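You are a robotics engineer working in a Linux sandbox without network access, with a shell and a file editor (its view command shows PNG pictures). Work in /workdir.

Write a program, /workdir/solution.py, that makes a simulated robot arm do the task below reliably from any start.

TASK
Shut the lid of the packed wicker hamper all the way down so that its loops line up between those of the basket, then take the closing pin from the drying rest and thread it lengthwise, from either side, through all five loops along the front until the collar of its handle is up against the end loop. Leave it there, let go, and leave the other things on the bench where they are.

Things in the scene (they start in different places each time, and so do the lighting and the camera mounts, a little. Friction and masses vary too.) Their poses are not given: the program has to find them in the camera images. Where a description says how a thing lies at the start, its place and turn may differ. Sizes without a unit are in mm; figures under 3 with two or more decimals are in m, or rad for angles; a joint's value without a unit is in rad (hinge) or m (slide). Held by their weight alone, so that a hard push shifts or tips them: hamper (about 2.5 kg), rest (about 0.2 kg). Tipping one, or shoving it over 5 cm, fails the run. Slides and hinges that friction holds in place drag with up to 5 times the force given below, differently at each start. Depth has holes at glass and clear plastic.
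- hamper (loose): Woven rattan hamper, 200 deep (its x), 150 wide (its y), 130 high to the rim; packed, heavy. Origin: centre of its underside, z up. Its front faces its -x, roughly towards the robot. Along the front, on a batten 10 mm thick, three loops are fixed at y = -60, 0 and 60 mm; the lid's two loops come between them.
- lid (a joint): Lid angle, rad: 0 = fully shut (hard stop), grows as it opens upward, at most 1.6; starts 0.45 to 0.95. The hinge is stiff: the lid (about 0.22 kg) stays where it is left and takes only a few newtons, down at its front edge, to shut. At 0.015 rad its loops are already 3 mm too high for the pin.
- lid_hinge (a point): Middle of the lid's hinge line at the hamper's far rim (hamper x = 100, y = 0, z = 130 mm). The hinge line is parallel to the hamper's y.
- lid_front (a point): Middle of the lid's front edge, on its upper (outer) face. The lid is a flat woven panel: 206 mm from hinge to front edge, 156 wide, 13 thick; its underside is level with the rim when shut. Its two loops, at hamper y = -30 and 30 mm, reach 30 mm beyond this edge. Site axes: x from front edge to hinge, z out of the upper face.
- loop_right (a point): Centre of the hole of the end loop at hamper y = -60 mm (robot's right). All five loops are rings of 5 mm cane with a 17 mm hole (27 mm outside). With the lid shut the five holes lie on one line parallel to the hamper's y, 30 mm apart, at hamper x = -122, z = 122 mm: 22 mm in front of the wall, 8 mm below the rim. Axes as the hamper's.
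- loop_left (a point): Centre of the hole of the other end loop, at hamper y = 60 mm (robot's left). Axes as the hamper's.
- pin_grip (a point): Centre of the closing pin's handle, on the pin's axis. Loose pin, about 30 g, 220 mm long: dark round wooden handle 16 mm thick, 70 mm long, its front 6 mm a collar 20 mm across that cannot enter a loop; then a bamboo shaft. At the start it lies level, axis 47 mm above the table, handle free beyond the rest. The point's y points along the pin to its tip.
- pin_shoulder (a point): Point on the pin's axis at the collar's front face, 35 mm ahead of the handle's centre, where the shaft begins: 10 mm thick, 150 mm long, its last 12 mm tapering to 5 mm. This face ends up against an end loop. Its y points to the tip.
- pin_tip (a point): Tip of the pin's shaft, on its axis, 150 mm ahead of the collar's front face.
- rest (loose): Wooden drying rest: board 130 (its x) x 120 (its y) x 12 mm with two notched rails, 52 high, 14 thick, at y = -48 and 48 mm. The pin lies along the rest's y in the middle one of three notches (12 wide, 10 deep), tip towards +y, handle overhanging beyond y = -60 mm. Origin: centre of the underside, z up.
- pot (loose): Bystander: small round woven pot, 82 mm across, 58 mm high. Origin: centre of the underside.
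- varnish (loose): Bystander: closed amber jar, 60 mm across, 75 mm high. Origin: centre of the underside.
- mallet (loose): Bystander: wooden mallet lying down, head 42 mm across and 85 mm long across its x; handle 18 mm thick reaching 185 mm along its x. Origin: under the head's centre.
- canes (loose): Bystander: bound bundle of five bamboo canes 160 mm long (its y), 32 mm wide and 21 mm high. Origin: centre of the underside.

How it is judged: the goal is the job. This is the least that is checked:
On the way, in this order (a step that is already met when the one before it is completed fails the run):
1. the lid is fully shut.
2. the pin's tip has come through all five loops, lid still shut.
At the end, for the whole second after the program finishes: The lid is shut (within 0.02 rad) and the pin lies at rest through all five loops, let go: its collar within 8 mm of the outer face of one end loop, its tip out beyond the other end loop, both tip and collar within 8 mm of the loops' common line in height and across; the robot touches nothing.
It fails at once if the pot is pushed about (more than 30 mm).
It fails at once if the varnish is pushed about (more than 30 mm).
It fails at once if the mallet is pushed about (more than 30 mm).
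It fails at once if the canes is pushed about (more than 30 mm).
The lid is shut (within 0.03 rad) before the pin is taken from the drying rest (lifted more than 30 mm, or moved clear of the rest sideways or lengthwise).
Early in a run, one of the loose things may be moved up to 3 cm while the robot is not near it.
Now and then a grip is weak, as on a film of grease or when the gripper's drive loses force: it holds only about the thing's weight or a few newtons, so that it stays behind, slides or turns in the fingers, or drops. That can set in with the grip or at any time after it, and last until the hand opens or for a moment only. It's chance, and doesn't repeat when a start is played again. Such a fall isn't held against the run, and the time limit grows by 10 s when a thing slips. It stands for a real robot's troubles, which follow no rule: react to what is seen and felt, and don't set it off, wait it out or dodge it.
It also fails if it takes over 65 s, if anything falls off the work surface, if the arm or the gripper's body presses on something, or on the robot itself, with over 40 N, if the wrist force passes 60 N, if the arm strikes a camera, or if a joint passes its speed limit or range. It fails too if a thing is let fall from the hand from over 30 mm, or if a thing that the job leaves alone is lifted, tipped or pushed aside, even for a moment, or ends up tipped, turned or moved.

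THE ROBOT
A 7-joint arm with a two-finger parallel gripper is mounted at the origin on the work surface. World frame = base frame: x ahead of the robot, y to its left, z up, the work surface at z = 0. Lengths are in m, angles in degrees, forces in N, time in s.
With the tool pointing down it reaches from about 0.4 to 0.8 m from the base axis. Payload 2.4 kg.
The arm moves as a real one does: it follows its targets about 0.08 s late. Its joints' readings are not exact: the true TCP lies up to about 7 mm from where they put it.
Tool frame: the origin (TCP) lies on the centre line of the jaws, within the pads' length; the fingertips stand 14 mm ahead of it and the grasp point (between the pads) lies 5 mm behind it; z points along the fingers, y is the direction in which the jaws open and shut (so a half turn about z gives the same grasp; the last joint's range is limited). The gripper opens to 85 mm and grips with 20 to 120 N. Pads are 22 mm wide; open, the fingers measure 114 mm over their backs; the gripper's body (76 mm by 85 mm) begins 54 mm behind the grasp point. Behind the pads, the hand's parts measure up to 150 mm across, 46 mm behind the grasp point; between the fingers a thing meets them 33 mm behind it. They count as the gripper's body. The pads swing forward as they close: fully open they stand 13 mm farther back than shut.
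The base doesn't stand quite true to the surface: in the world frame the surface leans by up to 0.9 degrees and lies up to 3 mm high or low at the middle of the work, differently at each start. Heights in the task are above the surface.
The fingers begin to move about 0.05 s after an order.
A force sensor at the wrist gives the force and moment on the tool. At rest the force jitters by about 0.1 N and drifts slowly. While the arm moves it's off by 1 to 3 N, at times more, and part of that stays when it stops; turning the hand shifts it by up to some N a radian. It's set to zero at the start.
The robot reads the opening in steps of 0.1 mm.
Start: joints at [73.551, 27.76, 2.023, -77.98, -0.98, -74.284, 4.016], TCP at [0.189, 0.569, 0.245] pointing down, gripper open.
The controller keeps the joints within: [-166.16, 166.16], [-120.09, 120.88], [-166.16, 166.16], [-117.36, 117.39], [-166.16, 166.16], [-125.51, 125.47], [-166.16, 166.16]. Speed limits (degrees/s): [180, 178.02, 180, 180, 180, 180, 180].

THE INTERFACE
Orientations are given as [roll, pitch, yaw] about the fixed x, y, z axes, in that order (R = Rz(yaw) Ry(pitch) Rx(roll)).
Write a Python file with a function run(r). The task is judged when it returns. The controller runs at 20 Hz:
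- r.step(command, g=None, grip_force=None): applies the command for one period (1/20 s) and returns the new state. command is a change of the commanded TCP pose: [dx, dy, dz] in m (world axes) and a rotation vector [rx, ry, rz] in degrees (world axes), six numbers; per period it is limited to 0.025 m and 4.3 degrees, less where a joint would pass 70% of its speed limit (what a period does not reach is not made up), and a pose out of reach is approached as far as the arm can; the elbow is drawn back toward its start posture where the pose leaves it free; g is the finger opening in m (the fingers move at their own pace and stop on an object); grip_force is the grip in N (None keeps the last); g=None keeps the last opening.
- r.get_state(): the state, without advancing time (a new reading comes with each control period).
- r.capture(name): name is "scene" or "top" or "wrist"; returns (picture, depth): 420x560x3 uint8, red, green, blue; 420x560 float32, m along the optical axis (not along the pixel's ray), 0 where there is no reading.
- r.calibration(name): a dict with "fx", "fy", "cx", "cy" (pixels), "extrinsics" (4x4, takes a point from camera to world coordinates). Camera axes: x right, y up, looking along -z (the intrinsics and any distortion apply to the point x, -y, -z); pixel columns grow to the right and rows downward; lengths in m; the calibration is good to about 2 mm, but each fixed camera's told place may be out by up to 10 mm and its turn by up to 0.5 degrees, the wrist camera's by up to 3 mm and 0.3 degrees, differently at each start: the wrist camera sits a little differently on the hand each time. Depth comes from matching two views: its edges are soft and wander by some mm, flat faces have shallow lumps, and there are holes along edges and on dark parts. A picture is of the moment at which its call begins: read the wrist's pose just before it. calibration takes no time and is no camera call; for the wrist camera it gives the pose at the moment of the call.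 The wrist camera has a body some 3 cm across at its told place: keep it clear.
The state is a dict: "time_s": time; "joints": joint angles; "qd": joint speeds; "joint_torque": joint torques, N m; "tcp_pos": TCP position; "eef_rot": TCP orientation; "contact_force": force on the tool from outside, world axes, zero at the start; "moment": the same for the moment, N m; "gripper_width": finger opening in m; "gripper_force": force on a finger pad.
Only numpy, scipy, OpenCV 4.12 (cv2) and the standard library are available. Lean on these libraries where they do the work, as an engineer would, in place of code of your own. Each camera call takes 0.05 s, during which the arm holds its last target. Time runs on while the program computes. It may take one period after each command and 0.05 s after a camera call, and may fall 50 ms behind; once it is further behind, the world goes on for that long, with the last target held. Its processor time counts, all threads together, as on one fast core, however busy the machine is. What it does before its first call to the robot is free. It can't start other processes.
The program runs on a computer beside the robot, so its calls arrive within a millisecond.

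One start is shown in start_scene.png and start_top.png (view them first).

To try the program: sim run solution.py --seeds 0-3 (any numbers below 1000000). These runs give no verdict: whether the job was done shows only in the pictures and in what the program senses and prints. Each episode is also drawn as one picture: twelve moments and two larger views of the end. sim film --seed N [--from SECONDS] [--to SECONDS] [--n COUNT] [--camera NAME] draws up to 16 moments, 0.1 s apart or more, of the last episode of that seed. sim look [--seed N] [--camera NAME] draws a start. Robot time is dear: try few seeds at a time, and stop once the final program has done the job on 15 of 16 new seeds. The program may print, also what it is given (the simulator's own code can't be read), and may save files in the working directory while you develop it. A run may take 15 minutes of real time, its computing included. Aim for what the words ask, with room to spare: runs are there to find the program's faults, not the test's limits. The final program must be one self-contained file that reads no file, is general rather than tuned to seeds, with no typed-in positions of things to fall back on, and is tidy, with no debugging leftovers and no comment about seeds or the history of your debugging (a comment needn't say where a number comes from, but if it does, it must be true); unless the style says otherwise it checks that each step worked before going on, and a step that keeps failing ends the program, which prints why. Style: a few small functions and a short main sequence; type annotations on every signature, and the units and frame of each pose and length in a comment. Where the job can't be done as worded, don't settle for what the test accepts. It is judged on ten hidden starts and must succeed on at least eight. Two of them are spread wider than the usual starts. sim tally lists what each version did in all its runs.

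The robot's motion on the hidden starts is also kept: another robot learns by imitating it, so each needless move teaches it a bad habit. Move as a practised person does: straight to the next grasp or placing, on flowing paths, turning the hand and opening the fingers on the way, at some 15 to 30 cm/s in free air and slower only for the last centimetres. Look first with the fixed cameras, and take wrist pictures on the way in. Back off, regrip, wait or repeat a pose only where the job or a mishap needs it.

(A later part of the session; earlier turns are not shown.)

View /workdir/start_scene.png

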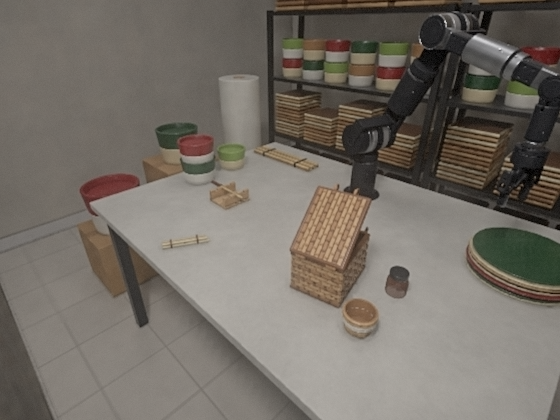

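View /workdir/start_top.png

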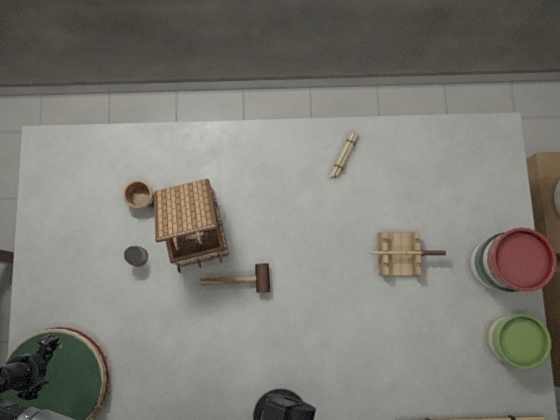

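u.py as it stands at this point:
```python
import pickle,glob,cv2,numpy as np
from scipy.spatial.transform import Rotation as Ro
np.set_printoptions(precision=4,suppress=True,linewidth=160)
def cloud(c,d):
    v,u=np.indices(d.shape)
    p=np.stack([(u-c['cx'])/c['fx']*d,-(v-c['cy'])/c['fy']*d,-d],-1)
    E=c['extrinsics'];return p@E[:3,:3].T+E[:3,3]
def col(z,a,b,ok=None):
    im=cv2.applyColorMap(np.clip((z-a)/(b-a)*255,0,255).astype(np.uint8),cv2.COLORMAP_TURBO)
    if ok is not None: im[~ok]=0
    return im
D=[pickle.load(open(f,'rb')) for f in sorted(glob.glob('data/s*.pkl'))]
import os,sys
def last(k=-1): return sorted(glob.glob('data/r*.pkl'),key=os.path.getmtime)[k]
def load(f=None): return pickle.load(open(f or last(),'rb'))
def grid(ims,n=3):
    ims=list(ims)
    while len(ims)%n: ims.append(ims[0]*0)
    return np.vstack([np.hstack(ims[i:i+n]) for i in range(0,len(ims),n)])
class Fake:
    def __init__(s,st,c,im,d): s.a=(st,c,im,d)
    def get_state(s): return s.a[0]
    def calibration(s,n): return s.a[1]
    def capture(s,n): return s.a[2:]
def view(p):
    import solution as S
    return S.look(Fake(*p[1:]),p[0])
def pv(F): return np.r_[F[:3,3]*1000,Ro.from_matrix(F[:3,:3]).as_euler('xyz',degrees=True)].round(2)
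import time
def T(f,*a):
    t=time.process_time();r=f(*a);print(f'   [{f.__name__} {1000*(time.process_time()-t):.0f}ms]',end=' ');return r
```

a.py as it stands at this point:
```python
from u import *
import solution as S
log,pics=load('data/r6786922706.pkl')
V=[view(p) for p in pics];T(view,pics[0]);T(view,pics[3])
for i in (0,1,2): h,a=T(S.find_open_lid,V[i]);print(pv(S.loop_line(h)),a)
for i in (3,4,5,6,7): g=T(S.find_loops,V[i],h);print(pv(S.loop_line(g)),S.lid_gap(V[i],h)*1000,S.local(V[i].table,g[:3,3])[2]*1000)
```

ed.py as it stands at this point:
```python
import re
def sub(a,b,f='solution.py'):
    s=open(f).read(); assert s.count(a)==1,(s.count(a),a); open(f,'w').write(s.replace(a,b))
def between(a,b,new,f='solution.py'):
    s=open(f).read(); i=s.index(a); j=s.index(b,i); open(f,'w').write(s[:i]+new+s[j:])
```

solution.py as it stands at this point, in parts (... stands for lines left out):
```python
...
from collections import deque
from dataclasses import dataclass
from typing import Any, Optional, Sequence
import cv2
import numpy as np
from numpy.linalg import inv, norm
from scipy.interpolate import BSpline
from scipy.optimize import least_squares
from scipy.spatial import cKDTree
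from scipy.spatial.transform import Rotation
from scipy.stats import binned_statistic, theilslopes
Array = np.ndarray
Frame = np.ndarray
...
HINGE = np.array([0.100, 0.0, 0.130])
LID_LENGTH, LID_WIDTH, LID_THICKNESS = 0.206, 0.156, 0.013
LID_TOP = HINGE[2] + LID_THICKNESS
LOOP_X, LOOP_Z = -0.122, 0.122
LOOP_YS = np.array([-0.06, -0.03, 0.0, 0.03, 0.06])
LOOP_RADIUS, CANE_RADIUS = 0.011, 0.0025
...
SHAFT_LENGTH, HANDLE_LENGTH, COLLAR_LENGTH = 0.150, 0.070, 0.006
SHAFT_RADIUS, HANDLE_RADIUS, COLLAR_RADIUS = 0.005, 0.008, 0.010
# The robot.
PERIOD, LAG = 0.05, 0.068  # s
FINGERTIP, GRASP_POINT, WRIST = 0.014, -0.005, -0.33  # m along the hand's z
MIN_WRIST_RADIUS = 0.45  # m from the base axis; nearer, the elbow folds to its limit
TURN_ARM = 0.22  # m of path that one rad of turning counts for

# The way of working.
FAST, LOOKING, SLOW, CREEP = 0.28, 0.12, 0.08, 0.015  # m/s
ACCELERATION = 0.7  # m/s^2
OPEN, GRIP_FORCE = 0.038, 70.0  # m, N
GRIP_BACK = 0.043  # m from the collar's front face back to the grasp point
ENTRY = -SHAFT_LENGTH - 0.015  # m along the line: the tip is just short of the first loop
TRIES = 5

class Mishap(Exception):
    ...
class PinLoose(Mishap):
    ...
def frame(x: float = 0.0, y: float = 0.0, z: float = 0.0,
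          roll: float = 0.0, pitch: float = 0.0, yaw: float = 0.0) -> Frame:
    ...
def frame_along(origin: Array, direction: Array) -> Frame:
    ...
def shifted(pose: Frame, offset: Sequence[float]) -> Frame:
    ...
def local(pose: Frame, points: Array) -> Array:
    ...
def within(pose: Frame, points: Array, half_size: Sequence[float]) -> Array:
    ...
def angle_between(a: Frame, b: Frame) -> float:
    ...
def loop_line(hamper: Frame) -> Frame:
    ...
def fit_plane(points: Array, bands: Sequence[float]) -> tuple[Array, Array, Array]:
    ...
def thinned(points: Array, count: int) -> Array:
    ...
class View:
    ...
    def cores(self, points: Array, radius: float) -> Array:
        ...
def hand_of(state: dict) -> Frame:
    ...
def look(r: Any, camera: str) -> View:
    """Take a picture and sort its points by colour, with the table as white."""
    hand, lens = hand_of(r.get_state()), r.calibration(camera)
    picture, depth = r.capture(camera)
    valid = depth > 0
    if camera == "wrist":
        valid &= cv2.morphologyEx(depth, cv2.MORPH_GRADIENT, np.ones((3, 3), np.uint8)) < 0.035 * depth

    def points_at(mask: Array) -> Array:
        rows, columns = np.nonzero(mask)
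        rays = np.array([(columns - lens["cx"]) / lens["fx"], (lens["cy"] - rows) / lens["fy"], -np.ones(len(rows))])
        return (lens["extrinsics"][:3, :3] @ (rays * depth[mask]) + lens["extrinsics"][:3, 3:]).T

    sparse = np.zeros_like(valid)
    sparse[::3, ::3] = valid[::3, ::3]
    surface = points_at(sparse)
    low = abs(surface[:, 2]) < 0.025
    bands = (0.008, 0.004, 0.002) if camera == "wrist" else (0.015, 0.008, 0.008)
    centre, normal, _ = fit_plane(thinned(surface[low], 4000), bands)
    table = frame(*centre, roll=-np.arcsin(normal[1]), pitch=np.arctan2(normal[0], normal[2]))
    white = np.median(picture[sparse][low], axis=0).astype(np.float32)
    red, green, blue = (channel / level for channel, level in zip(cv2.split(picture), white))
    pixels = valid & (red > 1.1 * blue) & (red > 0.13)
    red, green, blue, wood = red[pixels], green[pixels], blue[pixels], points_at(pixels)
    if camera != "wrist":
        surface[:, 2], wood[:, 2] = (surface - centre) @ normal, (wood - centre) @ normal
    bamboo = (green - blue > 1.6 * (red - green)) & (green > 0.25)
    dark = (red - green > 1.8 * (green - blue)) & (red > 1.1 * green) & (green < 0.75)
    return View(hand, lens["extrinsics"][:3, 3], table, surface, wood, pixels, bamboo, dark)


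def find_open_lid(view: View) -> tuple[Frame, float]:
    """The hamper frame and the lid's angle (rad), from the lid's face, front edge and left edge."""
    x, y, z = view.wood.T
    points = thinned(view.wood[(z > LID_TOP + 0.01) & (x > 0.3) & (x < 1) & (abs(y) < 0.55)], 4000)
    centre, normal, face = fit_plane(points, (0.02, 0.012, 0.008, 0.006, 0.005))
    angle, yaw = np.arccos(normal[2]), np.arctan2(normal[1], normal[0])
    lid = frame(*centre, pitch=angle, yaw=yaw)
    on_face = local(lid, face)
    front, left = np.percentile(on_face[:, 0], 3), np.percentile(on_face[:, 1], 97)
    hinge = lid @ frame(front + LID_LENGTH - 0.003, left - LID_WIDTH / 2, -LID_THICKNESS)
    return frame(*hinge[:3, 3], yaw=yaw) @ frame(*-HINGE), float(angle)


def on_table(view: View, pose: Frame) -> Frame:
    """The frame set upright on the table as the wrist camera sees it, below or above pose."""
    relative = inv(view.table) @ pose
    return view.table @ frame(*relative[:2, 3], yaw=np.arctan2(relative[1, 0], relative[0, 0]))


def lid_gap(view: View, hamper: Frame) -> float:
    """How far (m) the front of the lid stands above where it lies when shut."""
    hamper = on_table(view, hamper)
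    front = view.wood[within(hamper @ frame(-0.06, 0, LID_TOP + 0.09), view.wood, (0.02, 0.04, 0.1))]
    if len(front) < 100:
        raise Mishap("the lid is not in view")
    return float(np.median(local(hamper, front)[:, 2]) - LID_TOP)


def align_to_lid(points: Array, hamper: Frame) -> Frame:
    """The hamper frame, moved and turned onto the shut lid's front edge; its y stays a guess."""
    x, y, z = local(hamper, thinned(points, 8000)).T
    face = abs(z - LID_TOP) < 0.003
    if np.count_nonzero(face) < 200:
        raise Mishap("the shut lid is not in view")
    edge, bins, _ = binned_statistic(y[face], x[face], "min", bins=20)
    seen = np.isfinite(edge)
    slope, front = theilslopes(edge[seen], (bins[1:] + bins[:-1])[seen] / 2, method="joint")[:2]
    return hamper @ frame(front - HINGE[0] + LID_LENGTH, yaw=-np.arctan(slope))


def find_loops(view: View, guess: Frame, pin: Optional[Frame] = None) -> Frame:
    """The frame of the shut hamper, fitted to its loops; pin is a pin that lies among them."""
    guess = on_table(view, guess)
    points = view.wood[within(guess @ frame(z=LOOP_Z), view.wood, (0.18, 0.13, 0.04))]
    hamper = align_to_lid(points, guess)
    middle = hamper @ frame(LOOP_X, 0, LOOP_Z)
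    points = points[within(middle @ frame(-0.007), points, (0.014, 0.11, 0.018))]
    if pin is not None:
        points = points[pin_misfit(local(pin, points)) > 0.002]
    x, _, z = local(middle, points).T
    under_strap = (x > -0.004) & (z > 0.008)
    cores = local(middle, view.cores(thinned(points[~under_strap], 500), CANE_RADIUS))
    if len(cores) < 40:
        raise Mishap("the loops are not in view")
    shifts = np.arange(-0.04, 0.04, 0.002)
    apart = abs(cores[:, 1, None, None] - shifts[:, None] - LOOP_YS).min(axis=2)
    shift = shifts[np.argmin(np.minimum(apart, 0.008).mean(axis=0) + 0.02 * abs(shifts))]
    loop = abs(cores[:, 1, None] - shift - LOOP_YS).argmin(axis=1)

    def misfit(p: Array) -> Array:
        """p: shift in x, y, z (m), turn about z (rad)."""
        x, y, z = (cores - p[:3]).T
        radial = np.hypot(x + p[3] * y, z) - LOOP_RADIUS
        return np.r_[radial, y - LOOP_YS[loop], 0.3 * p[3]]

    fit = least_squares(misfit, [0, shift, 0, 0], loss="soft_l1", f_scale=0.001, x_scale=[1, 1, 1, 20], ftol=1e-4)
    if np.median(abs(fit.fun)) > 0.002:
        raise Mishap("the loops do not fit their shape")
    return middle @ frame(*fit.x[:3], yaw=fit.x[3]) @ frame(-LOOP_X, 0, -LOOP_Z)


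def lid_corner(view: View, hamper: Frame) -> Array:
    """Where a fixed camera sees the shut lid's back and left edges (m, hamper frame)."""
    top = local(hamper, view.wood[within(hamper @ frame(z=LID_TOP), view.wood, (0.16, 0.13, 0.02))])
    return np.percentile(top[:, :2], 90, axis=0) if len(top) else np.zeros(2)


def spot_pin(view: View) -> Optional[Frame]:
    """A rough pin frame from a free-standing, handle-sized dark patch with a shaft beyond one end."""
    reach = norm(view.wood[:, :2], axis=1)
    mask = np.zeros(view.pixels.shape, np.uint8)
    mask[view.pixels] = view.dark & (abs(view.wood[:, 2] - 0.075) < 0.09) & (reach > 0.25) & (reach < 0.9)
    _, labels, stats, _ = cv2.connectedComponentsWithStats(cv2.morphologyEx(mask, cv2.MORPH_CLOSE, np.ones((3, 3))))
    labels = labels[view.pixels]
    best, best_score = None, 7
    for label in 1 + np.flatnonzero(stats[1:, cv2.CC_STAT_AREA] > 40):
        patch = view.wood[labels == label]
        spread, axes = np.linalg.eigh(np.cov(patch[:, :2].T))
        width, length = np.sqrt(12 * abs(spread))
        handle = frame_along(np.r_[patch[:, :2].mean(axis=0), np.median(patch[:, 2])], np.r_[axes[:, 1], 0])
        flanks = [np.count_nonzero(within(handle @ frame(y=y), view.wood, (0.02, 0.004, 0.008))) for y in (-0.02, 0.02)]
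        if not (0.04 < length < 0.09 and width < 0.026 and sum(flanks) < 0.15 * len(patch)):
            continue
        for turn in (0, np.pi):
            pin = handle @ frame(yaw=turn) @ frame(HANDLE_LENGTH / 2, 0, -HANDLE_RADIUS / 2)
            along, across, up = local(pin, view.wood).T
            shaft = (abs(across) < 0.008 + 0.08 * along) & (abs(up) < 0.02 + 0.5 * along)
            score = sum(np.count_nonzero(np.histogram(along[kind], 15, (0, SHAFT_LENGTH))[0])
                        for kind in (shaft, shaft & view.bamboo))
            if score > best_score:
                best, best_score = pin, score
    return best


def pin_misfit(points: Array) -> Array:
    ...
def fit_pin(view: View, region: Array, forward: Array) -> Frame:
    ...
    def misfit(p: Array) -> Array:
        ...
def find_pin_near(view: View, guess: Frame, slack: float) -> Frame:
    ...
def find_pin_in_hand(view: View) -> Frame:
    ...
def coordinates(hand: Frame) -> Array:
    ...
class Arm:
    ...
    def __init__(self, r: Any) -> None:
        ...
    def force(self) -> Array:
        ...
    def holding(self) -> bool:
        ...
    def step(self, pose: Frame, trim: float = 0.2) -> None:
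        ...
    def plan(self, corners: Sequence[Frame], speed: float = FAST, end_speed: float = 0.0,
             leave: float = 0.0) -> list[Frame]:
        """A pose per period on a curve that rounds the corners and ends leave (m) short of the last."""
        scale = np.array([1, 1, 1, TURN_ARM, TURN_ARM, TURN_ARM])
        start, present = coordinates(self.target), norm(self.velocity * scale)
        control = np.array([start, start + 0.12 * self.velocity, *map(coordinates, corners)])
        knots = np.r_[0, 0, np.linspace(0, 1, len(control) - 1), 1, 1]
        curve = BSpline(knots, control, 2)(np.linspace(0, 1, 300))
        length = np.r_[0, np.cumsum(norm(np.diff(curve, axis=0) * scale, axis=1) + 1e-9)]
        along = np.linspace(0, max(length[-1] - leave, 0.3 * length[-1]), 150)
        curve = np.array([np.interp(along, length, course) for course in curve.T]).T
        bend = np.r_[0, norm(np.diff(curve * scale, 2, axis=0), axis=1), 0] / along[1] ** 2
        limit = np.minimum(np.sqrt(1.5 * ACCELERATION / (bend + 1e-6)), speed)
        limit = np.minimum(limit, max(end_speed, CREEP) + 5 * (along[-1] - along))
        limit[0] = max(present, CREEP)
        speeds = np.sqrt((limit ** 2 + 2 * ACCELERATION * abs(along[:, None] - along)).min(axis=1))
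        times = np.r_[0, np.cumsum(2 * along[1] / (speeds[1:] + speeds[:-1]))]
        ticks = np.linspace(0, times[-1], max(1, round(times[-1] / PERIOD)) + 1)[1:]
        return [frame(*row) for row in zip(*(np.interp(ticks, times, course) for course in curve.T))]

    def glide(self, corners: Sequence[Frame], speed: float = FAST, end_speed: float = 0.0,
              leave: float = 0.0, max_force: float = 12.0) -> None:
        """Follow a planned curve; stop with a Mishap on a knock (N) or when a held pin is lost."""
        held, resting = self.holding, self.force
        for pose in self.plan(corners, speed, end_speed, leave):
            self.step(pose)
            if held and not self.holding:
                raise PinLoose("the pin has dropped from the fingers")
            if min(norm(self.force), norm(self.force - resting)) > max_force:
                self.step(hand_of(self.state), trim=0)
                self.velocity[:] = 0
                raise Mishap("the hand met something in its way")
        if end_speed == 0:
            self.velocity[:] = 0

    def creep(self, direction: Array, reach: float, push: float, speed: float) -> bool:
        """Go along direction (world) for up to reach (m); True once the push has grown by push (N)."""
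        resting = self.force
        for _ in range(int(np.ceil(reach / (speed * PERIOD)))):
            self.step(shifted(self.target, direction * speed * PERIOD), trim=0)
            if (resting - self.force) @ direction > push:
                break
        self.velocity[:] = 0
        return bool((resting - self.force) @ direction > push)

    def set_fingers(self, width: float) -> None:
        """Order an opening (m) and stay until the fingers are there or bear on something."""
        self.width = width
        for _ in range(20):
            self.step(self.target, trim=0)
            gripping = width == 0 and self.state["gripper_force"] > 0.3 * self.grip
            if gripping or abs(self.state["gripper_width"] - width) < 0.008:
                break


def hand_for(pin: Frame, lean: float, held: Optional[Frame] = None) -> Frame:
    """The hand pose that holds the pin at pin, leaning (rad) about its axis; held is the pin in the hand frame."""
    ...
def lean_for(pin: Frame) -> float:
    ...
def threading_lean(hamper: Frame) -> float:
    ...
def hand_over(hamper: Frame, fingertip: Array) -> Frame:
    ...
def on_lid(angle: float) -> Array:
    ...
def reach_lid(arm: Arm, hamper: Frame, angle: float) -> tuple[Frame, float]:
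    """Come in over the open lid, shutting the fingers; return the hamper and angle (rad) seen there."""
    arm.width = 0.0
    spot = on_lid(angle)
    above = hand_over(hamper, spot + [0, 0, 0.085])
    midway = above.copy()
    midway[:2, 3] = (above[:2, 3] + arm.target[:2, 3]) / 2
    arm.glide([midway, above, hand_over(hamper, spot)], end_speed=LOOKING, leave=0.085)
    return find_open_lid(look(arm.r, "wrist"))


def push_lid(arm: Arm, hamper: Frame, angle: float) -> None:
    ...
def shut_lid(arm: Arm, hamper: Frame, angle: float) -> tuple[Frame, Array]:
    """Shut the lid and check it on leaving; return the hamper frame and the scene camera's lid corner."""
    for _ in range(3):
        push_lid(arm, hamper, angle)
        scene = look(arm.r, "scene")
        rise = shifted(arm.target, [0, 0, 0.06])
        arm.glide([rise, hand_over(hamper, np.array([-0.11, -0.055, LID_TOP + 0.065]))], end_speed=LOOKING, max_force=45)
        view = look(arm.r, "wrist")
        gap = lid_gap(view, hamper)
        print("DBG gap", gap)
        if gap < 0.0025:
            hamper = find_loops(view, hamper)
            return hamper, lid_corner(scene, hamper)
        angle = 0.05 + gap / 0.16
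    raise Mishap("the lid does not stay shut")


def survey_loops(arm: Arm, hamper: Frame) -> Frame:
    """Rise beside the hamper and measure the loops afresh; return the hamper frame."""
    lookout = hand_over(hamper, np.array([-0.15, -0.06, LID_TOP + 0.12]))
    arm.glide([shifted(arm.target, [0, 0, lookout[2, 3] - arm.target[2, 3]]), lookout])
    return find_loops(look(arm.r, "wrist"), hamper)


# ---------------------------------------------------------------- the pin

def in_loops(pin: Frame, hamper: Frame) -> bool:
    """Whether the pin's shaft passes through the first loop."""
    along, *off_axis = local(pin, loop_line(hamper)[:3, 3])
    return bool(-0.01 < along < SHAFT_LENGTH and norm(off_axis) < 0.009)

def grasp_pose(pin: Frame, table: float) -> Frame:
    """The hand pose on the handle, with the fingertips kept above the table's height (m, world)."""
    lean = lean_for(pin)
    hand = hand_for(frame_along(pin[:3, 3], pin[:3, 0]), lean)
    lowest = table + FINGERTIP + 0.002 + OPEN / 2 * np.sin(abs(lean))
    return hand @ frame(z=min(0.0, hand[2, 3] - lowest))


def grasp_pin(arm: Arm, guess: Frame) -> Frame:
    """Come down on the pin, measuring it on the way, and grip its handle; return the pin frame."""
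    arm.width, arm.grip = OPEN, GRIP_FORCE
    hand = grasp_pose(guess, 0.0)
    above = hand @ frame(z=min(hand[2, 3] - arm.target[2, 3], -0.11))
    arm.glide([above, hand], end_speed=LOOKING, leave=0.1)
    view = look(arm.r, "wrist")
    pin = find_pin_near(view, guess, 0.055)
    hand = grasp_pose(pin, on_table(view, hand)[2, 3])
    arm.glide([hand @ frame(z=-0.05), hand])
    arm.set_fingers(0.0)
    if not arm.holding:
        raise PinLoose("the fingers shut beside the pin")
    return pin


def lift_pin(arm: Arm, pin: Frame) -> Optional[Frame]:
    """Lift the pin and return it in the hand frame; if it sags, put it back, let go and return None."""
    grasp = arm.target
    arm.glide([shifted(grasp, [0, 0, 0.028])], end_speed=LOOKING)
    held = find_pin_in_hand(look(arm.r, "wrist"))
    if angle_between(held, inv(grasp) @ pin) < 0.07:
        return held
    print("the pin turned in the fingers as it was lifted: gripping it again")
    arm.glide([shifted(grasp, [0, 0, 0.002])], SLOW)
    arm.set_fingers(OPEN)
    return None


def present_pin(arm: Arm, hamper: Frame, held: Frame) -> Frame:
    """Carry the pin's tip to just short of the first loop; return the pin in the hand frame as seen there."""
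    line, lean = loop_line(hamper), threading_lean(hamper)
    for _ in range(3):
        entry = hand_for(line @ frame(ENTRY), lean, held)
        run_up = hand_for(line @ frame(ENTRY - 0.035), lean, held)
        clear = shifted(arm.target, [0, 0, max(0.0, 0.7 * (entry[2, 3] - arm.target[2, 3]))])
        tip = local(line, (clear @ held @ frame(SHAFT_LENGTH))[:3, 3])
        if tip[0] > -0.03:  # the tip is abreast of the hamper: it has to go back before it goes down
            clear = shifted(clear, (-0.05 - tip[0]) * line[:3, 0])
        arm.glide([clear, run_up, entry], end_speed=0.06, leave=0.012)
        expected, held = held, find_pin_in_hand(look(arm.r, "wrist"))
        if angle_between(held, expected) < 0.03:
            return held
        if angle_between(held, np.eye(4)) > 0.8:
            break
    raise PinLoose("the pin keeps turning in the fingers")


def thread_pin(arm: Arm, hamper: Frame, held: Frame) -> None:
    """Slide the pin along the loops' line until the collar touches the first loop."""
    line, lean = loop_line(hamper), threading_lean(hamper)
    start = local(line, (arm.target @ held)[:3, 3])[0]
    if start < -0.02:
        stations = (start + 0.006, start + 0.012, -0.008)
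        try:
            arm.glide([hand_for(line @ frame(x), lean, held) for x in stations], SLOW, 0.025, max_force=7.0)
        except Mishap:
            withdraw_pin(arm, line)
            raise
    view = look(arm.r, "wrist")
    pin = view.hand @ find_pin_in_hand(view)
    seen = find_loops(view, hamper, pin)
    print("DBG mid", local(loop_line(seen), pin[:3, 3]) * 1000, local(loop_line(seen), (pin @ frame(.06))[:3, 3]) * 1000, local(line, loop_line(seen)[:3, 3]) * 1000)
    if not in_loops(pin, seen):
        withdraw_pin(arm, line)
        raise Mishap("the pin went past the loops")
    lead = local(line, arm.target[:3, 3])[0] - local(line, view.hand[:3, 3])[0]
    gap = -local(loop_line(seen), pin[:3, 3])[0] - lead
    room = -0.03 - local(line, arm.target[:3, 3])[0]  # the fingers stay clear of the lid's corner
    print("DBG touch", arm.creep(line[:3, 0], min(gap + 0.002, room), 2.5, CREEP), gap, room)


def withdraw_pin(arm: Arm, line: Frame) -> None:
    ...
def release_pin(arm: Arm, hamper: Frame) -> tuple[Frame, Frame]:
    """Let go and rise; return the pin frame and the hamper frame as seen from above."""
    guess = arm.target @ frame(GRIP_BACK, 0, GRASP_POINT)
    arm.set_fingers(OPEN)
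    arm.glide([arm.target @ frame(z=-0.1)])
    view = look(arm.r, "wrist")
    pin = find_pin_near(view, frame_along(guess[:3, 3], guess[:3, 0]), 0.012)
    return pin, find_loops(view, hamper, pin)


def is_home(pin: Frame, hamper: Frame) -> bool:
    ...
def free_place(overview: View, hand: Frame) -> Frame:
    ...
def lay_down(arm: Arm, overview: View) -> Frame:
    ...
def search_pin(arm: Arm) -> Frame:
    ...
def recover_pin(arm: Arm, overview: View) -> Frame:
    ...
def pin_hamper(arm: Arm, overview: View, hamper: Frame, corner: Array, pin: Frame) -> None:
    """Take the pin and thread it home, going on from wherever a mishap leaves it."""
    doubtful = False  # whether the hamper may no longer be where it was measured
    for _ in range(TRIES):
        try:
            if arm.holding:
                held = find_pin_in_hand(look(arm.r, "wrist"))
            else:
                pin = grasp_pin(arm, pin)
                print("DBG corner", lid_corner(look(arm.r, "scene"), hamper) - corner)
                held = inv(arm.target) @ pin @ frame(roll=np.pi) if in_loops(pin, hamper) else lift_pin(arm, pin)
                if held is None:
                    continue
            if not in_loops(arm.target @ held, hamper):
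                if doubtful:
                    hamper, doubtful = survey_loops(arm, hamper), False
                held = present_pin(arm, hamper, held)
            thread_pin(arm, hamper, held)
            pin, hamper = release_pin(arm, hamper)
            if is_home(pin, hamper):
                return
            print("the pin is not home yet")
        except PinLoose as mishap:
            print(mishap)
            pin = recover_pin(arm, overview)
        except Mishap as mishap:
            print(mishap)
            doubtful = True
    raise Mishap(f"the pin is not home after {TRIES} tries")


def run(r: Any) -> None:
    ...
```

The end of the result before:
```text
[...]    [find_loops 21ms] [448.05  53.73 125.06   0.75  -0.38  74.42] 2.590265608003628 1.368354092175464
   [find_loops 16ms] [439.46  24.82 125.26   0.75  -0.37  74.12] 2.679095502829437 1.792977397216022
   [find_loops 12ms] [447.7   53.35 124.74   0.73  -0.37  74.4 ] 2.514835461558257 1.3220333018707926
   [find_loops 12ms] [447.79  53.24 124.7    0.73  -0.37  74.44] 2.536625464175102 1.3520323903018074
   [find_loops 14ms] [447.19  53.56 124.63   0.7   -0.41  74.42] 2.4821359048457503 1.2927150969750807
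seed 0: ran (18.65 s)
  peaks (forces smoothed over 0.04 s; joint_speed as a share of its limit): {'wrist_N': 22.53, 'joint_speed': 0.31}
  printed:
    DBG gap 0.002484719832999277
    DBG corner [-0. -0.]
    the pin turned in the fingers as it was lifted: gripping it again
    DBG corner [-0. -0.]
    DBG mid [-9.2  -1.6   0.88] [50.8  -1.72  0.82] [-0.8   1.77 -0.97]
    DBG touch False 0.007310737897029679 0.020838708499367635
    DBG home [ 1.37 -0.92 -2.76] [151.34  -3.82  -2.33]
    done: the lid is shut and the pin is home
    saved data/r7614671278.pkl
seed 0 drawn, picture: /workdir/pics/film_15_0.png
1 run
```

```bash
cd /workdir; cat > show.py <<'E'
from u import *
import solution as S
log,pics=load(sys.argv[1] if len(sys.argv)>1 else None)
o=[]
for p in pics:
    im=p[3][...,::-1].copy();cv2.putText(im,f"{p[0]} {p[1]['time_s']:.2f}",(5,20),0,.7,(0,255,255),2);o.append(cv2.resize(im,None,fx=.8,fy=.8,interpolation=cv2.INTER_AREA))
cv2.imwrite('a.png',grid(o,4))
t=np.array([s['time_s'] for s in log]);p=np.array([s['tcp_pos'] for s in log]);F=np.array([s['contact_force'] for s in log])
v=np.r_[0,np.linalg.norm(np.diff(p,axis=0),axis=1)/np.diff(t)]
im=np.full((900,1800,3),255,np.uint8);X=(t/t[-1]*1780+10)
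def pl(y,y0,k,c): cv2.polylines(im,[np.c_[X,y0-k*y].astype(np.int32)],False,c,1,cv2.LINE_AA)
for s in range(int(t[-1])+1): x=int(s/t[-1]*1780+10);cv2.line(im,(x,0),(x,900),(225,225,225));cv2.putText(im,str(s),(x,890),0,.5,0)
for y in (300,200,100,600,550,500,870): cv2.line(im,(0,y),(1800,y),(200,200,200))
pl(v,300,1000,(0,0,0));pl(p[:,2],300,700,(200,0,200))
for i,c in enumerate(((0,0,255),(0,160,0),(255,0,0))): pl(F[:,i],600,10,c)
pl(np.array([s['gripper_width'] for s in log]),870,2000,(0,0,0));pl(np.array([s['gripper_force'] for s in log]),870,2,(0,0,255))
cv2.imwrite('b.png',im)
print('gaps',[(round(a,2),round(b,2)) for a,b in zip(t.tolist(),np.diff(t).tolist()) if b>.06])
E
python3 show.py; cat > a.py <<'E'
from u import *
import solution as S
log,pics=load()
for p in pics:
    if p[0]=='wrist' and .006<p[1]['gripper_width']<.02:
        print(p[1]['time_s'],pv(S.find_pin_in_hand(view(p))))
E
python3 a.py
```

View /workdir/a.png

View /workdir/b.png

```text
gaps [(2.45, 0.1), (4.75, 0.1), (5.5, 0.1), (7.15, 0.1), (8.25, 0.1), (8.6, 0.1), (9.9, 0.1), (11.1, 0.1), (11.45, 0.1), (13.0, 0.1), (15.3, 0.1)]
8.6 [42.69  0.79  0.01  0.   -5.1  -0.09]
11.45 [43.32  0.61 -3.8   0.   -0.02 -0.32]
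13.0 [42.84  0.76 -3.88 -0.    0.02 -0.11]
15.3 [42.74  0.69 -3.86  0.   -0.03 -0.29]
```

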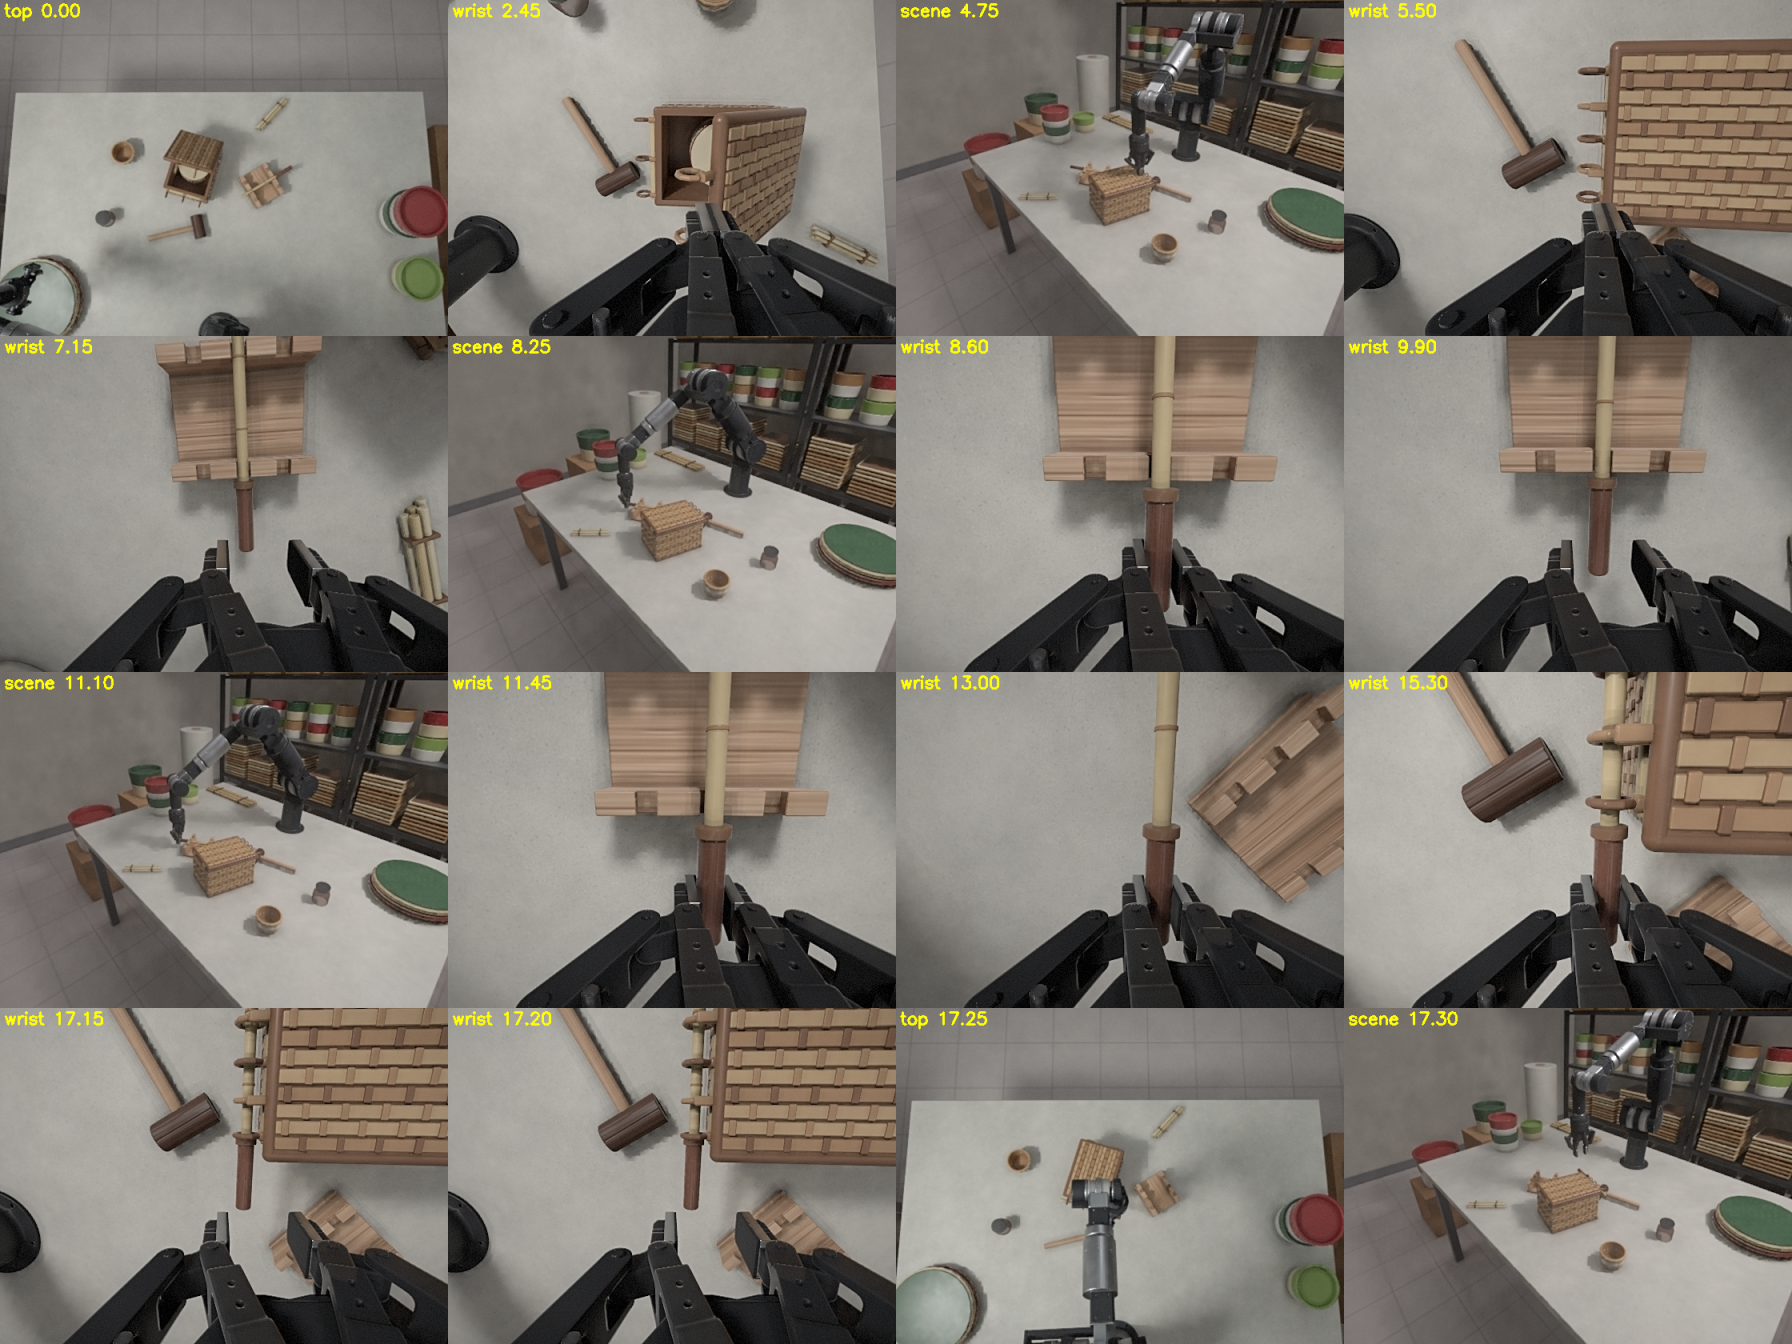

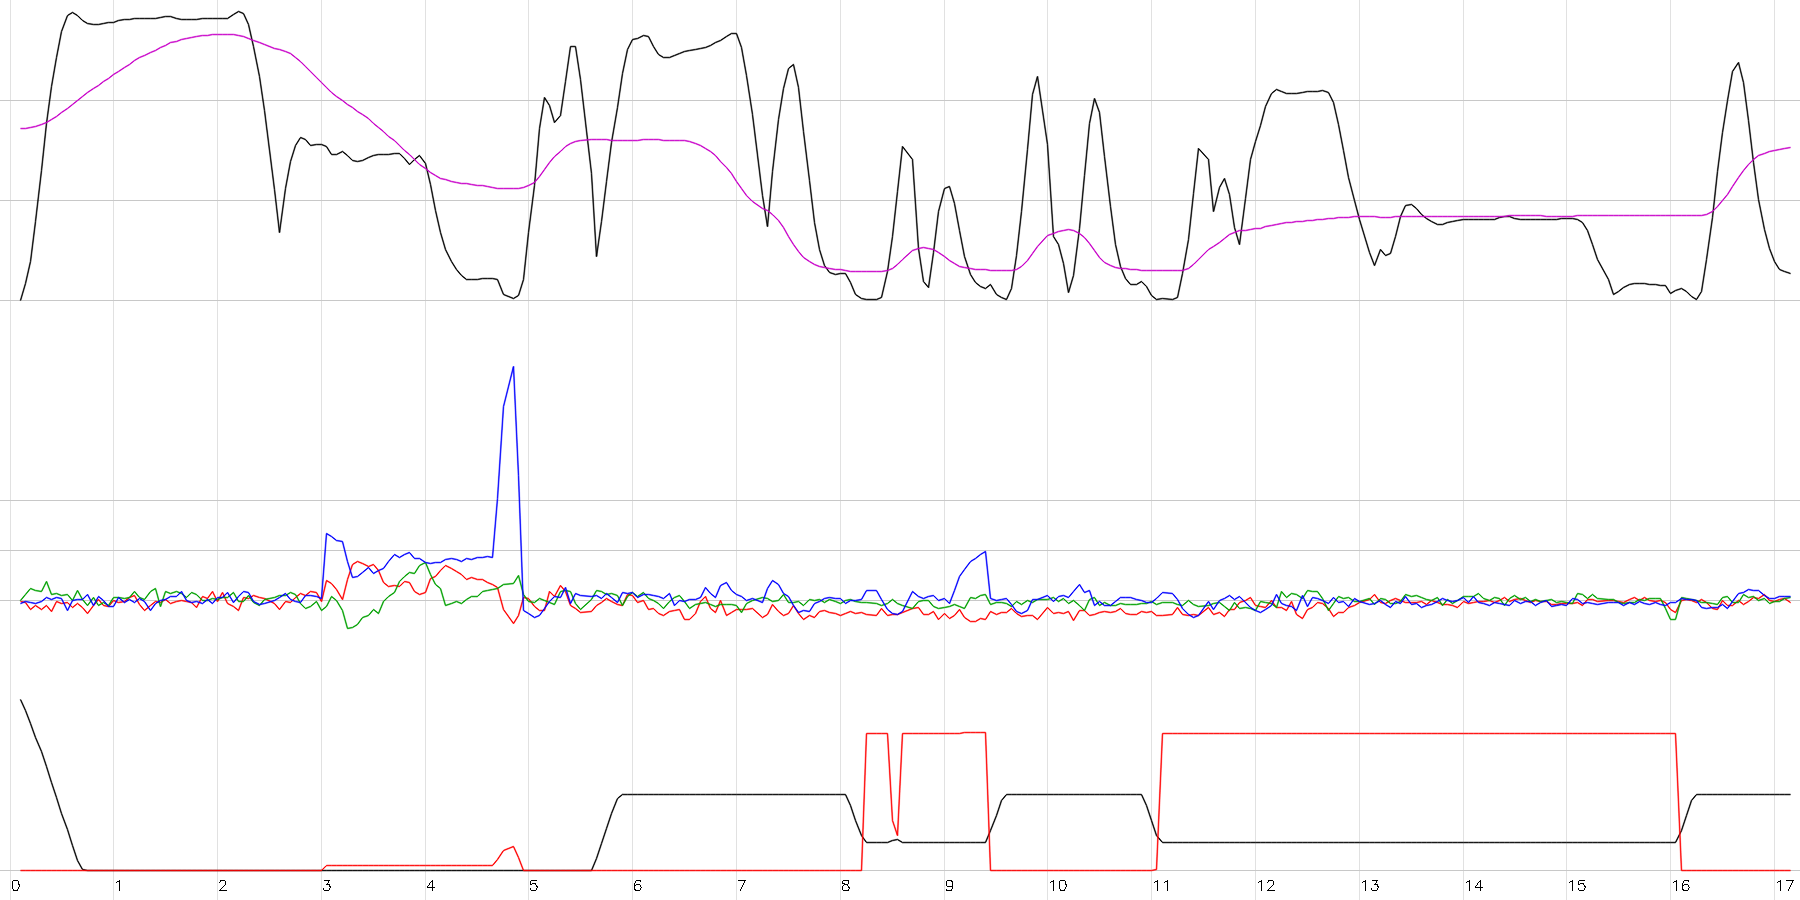

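```bash
cd /workdir; python3 - <<'E'
from ed import *
sub("FAST, LOOKING, SLOW, CREEP = 0.28, 0.12, 0.08, 0.015","FAST, LOOKING, SLOW, CREEP = 0.28, 0.16, 0.09, 0.02")
sub("(wood - centre) @ normal\n","(wood - centre) @ normal\n        table = np.eye(4)\n")
between('def on_table','def lid_gap','')
sub('def find_open_lid','''def on_table(view: View, pose: Frame) -> Frame:
    """The frame with the place and heading of pose that stands upright on the table."""
    relative = inv(view.table) @ pose
    return view.table @ frame(*relative[:2, 3], yaw=np.arctan2(relative[1, 0], relative[0, 0]))


def find_open_lid''')
sub("    return frame(*hinge[:3, 3], yaw=yaw) @ frame(*-HINGE), float(angle)","    return on_table(view, frame(*hinge[:3, 3], yaw=yaw) @ frame(*-HINGE)), float(angle)")
between('def lid_gap','def align_to_lid','''def lid_angle(view: View, hamper: Frame) -> float:
    """The angle (rad) of a lid that is shut or nearly so, from the slope of its face against the table."""
    hamper = on_table(view, hamper)
    face = view.wood[within(hamper @ frame(0, 0, LID_TOP + 0.09), view.wood, (0.08, 0.055, 0.1))]
    normal = fit_plane(thinned(face, 5000), (0.01, 0.005, 0.005))[1]
    return float(np.arcsin(normal @ hamper[:3, 0]))


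''')
sub('''guess: Frame, pin: Optional[Frame] = None) -> Frame:
    """The frame of the shut hamper, fitted to its loops; pin is a pin that lies among them."""''','''guess: Frame, slack: float, pin: Optional[Frame] = None) -> Frame:
    """The shut hamper's frame, fitted to loops within slack (m) of guess along their line, ignoring pin."""''')
sub("np.arange(-0.04, 0.04, 0.002)","np.arange(-slack, slack, 0.002)")
sub(" + 0.02 * abs(shifts))]",")]")
sub("max(end_speed, CREEP) + 5 *","max(end_speed, CREEP) + 6 *")
between('    def glide(','    def creep','''    def glide(self, corners: Sequence[Frame], speed: float = FAST, end_speed: float = 0.0,
              leave: float = 0.0, max_force: float = 12.0) -> None:
        """Follow a planned curve; stop with a Mishap on a knock (N) or when a held pin is lost."""
        held, resting = self.holding, self.force
        for pose in self.plan(corners, speed, end_speed, leave):
            self.step(pose)
            if held and not self.holding:
                self.halt()
                raise PinLoose("the pin has dropped from the fingers")
            if min(norm(self.force), norm(self.force - resting)) > max_force:
                self.halt()
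                raise Mishap("the hand met something in its way")
        if end_speed == 0:
            self.velocity[:] = 0

    def halt(self) -> None:
        """Stay where the hand is now."""
        self.step(hand_of(self.state), trim=0)
        self.velocity[:] = 0

    def glance(self) -> View:
        """A wrist picture in passing; the period it takes is made up before and after it."""
        velocity = self.velocity
        if norm(velocity[:3]) < 0.05:
            return look(self.r, "wrist")
        self.step(frame(*(coordinates(self.target) + 1.5 * PERIOD * velocity)), trim=0)
        view = look(self.r, "wrist")
        self.step(frame(*(coordinates(self.target) + 1.5 * PERIOD * velocity)), trim=0)
        self.velocity = velocity
        return view

''')
sub('''leave=0.085)
    return find_open_lid(look(arm.r, "wrist"))''','''leave=0.11)
    return find_open_lid(arm.glance())''')
between('        rise = shifted(arm.target, [0, 0, 0.06])','# ---------------------------------------------------------------- the pin','''        rise = shifted(arm.target, [0, 0, 0.06])
        lookout = hand_over(hamper, np.array([-0.105, -0.05, LID_TOP + 0.065]))
        arm.glide([rise, lookout], end_speed=LOOKING, leave=0.01, max_force=45)
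        view = arm.glance()
        angle = lid_angle(view, hamper)
        print("DBG angle", angle)
        if angle < 0.008:
            found = find_loops(view, hamper, 0.014)
            print("DBG shift", local(hamper, loop_line(found)[:3, 3]) * 1000 + [122, 62.5, -122], np.degrees(angle_between(hamper, found)))
            return found, lid_corner(scene, found)
        print(f"the lid is still {angle:.3f} rad open")
        angle += 0.05
    raise Mishap("the lid does not stay shut")


def survey_loops(arm: Arm, hamper: Frame) -> Frame:
    """Rise over the loops, with the held pin out of the line of sight, and return the hamper frame afresh."""
    lookout = loop_line(hamper) @ frame(roll=np.pi + threading_lean(hamper)) @ frame(0, 0.035, -0.16)
    arm.glide([shifted(arm.target, [0, 0, lookout[2, 3] - arm.target[2, 3]]), lookout])
    return find_loops(arm.glance(), hamper, 0.04)


''')
between('def lid_corner','def spot_pin','''def lid_corner(view: View, hamper: Frame) -> Array:
    """Where a fixed camera sees the shut lid's back left corner (m, world frame), to tell if it moves."""
    top = local(hamper, view.wood[within(hamper @ frame(z=LID_TOP), view.wood, (0.16, 0.13, 0.02))])
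    corner = np.percentile(top[:, :2], 90, axis=0) if len(top) else np.zeros(2)
    return (hamper @ frame(*corner))[:3, 3]


''')
between('def grasp_pin','def thread_pin','''def grasp_pin(arm: Arm, guess: Frame) -> Frame:
    """Come down on the pin, measuring it on the way, and grip its handle; return the pin frame."""
    arm.width, arm.grip = OPEN, GRIP_FORCE
    hand = grasp_pose(guess, 0.0)
    if norm(hand[:3, 3] - arm.target[:3, 3]) > 0.12:
        above = hand @ frame(z=min(hand[2, 3] - arm.target[2, 3], -0.13))
        arm.glide([above, hand], end_speed=LOOKING, leave=0.12)
    view = arm.glance()
    pin = find_pin_near(view, guess, 0.055)
    print("DBG pin", local(guess, pin[:3, 3]) * 1000, np.degrees(angle_between(guess, pin)))
    hand = grasp_pose(pin, on_table(view, hand)[2, 3])
    arm.glide([hand @ frame(z=0.6 * local(hand, arm.target[:3, 3])[2]), hand])
    arm.set_fingers(0.0)
    if not arm.holding:
        raise PinLoose("the fingers shut beside the pin")
    return pin


def lift_pin(arm: Arm, pin: Frame) -> Optional[Frame]:
    """Lift the pin and return it in the hand frame; if it sags, put it back, let go and return None."""
    grasp = arm.target
    arm.glide([shifted(grasp, [0, 0, 0.018])], end_speed=0.12)
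    held = find_pin_in_hand(arm.glance())
    if angle_between(held, inv(grasp) @ pin) < 0.06:
        return held
    print("the pin turned in the fingers as it was lifted: gripping it again")
    arm.glide([shifted(grasp, [0, 0, 0.002])], LOOKING)
    arm.set_fingers(OPEN)
    return None


def way_to_entry(arm: Arm, hamper: Frame, held: Frame) -> list[Frame]:
    """Corners of the way to the first loop: straight there, or over the top if the hamper is in the way."""
    line, lean = loop_line(hamper), threading_lean(hamper)
    corners = [hand_for(line @ frame(x), lean, held) for x in (ENTRY - 0.04, ENTRY)]
    if arm.target[2, 3] < 0.07:
        corners.insert(0, shifted(arm.target, [0, 0, 0.12 - arm.target[2, 3]]))
    on_pin = held @ np.array([[x, 0, 0, 1] for x in np.linspace(-HANDLE_LENGTH, SHAFT_LENGTH, 5)]).T
    swept = np.vstack([(pose @ on_pin)[:3].T for pose in arm.plan(corners, leave=0.02)])
    if within(hamper, swept, (0.145, LID_WIDTH / 2 + 0.008, LID_TOP + 0.02)).any():
        over = [shifted(pose, [0, 0, max(0.0, 0.21 - pose[2, 3])]) for pose in (arm.target, corners[-2])]
        return over + corners[-2:]
    return corners


def present_pin(arm: Arm, hamper: Frame, held: Frame) -> Frame:
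    """Carry the pin's tip to just short of the first loop; return the pin in the hand frame as seen there."""
    for _ in range(3):
        arm.glide(way_to_entry(arm, hamper, held), end_speed=SLOW, leave=0.022)
        expected, held = held, find_pin_in_hand(arm.glance())
        print("DBG held", held[:3, 3] * 1000, np.degrees(held[:3, 0]), np.degrees(angle_between(held, expected)))
        if angle_between(held, expected) < 0.03:
            return held
        print("the pin turned in the fingers on the way")
        arm.halt()
        if angle_between(held, np.eye(4)) > 0.8:
            break
    raise PinLoose("the pin does not stay level in the fingers")


''')
sub("(start + 0.006, start + 0.012, -0.008)","(start + 0.014, start + 0.022, -0.006)")
sub('''    view = look(arm.r, "wrist")
    pin = view.hand @''','''    view = look(arm.r, "wrist")
    pin = view.hand @''')
sub("seen = find_loops(view, hamper, pin)","seen = find_loops(view, hamper, 0.014, pin)")
sub("return pin, find_loops(view, hamper, pin)","return pin, find_loops(view, hamper, 0.014, pin)")
sub("min(gap + 0.002, room), 2.5, CREEP)","min(gap + 0.003, room), 2.0, 0.015)")
sub('''                print("DBG corner", lid_corner(look(arm.r, "scene"), hamper) - corner)
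''','''                earlier, corner = corner, lid_corner(look(arm.r, "scene"), hamper)
                doubtful |= bool(norm(corner - earlier) > 0.004)
                print("DBG corner", (corner - earlier) * 1000)
''')
E
cat solution.py rec.py > dev.py; sim run dev.py --seeds 1-4
```

```text
seed 1: ran (14.85 s)
  peaks (forces smoothed over 0.04 s; joint_speed as a share of its limit): {'wrist_N': 23.21, 'joint_speed': 0.29}
  printed:
    DBG angle -2.6561887164718908e-05
    DBG shift [-6.56  3.78  0.79] 1.9591165023821664
    DBG pin [-8.11 -7.88  5.88] 0.548898721746616
    DBG corner [-0.22 -0.55  0.  ]
    DBG held [43.29 -1.96 -4.23] [57.29  0.3   0.07] 0.11658327563932852
    DBG mid [-6.69 -0.73  0.51] [53.3   0.36  0.55] [-0.8   0.61 -0.31]
    DBG touch True 0.004902392840720385 0.019277257364228903
    DBG home [ 0.16  0.47 -3.55] [150.16   0.79  -3.24]
    done: the lid is shut and the pin is home
    saved data/r7809086079.pkl
seed 2: ran (14.7 s)
  peaks (forces smoothed over 0.04 s; joint_speed as a share of its limit): {'wrist_N': 20.6, 'joint_speed': 0.2}
  printed:
    DBG angle 0.00024200649265640088
    DBG shift [1.68 4.62 1.5 ] 0.021214317112526197
    DBG pin [ 3.11  6.25 -4.21] 1.338260572347612
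    DBG corner [0.05 0.39 0.  ]
    DBG held [42.57  0.25 -4.91] [57.3  -0.02  0.05] 0.06268335423833907
    DBG mid [-7.01 -0.22 -0.41] [52.97  1.   -0.35] [-0.49  0.16  0.36]
    DBG touch True 0.0051994538813494515 0.018564398273249225
    DBG home [ 0.27  0.28 -3.54] [150.26  -1.31  -3.08]
    done: the lid is shut and the pin is home
    saved data/r7816239014.pkl
seed 3: ran (14.5 s)
  peaks (forces smoothed over 0.04 s; joint_speed as a share of its limit): {'wrist_N': 24.82, 'joint_speed': 0.25}
  printed:
    DBG angle -0.0002139266802701648
    DBG shift [2.22 2.71 0.97] 0.720324134763766
    DBG pin [16.18 -7.29  2.84] 1.2988090099721108
    DBG corner [-0.1  -0.31 -0.  ]
    DBG held [43.45 -0.13 -4.79] [57.3   0.07  0.03] 0.09303014485311241
    DBG mid [-6.75 -0.75  0.91] [53.23  0.76  0.9 ] [-0.68  0.61 -0.92]
    DBG touch True 0.004959877754987159 0.019445624918940918
    DBG home [-1.29 -0.04 -3.86] [148.71   0.84  -3.46]
    done: the lid is shut and the pin is home
    saved data/r7811334785.pkl
seed 4: ran (14.8 s)
  peaks (forces smoothed over 0.04 s; joint_speed as a share of its limit): {'wrist_N': 20.46, 'joint_speed': 0.29}
  printed:
    DBG angle 0.000293316948269344
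    DBG shift [-0.48  1.97  0.67] 0.8714351349938405
    DBG pin [  4.19 -14.27   4.61] 0.8153573166601098
    DBG corner [-0.52 -0.14  0.01]
    DBG held [42.65 -0.25 -3.99] [57.3  -0.02  0.04] 0.10747391979396134
    DBG mid [-7.15 -0.61  1.02] [52.84  0.14  1.  ] [-0.67  0.09 -0.26]
    DBG touch True 0.005386755865556372 0.01864386308903647
    DBG home [-1.41 -5.31 -1.33] [148.45   1.17  -1.1 ]
    done: the lid is shut and the pin is home
    saved data/r7811701795.pkl
seed 1 drawn, picture: /workdir/pics/film_19_1.png
seed 2 drawn, picture: /workdir/pics/film_19_2.png
seed 3 drawn, picture: /workdir/pics/film_19_3.png
seed 4 drawn, picture: /workdir/pics/film_19_4.png
4 run
```

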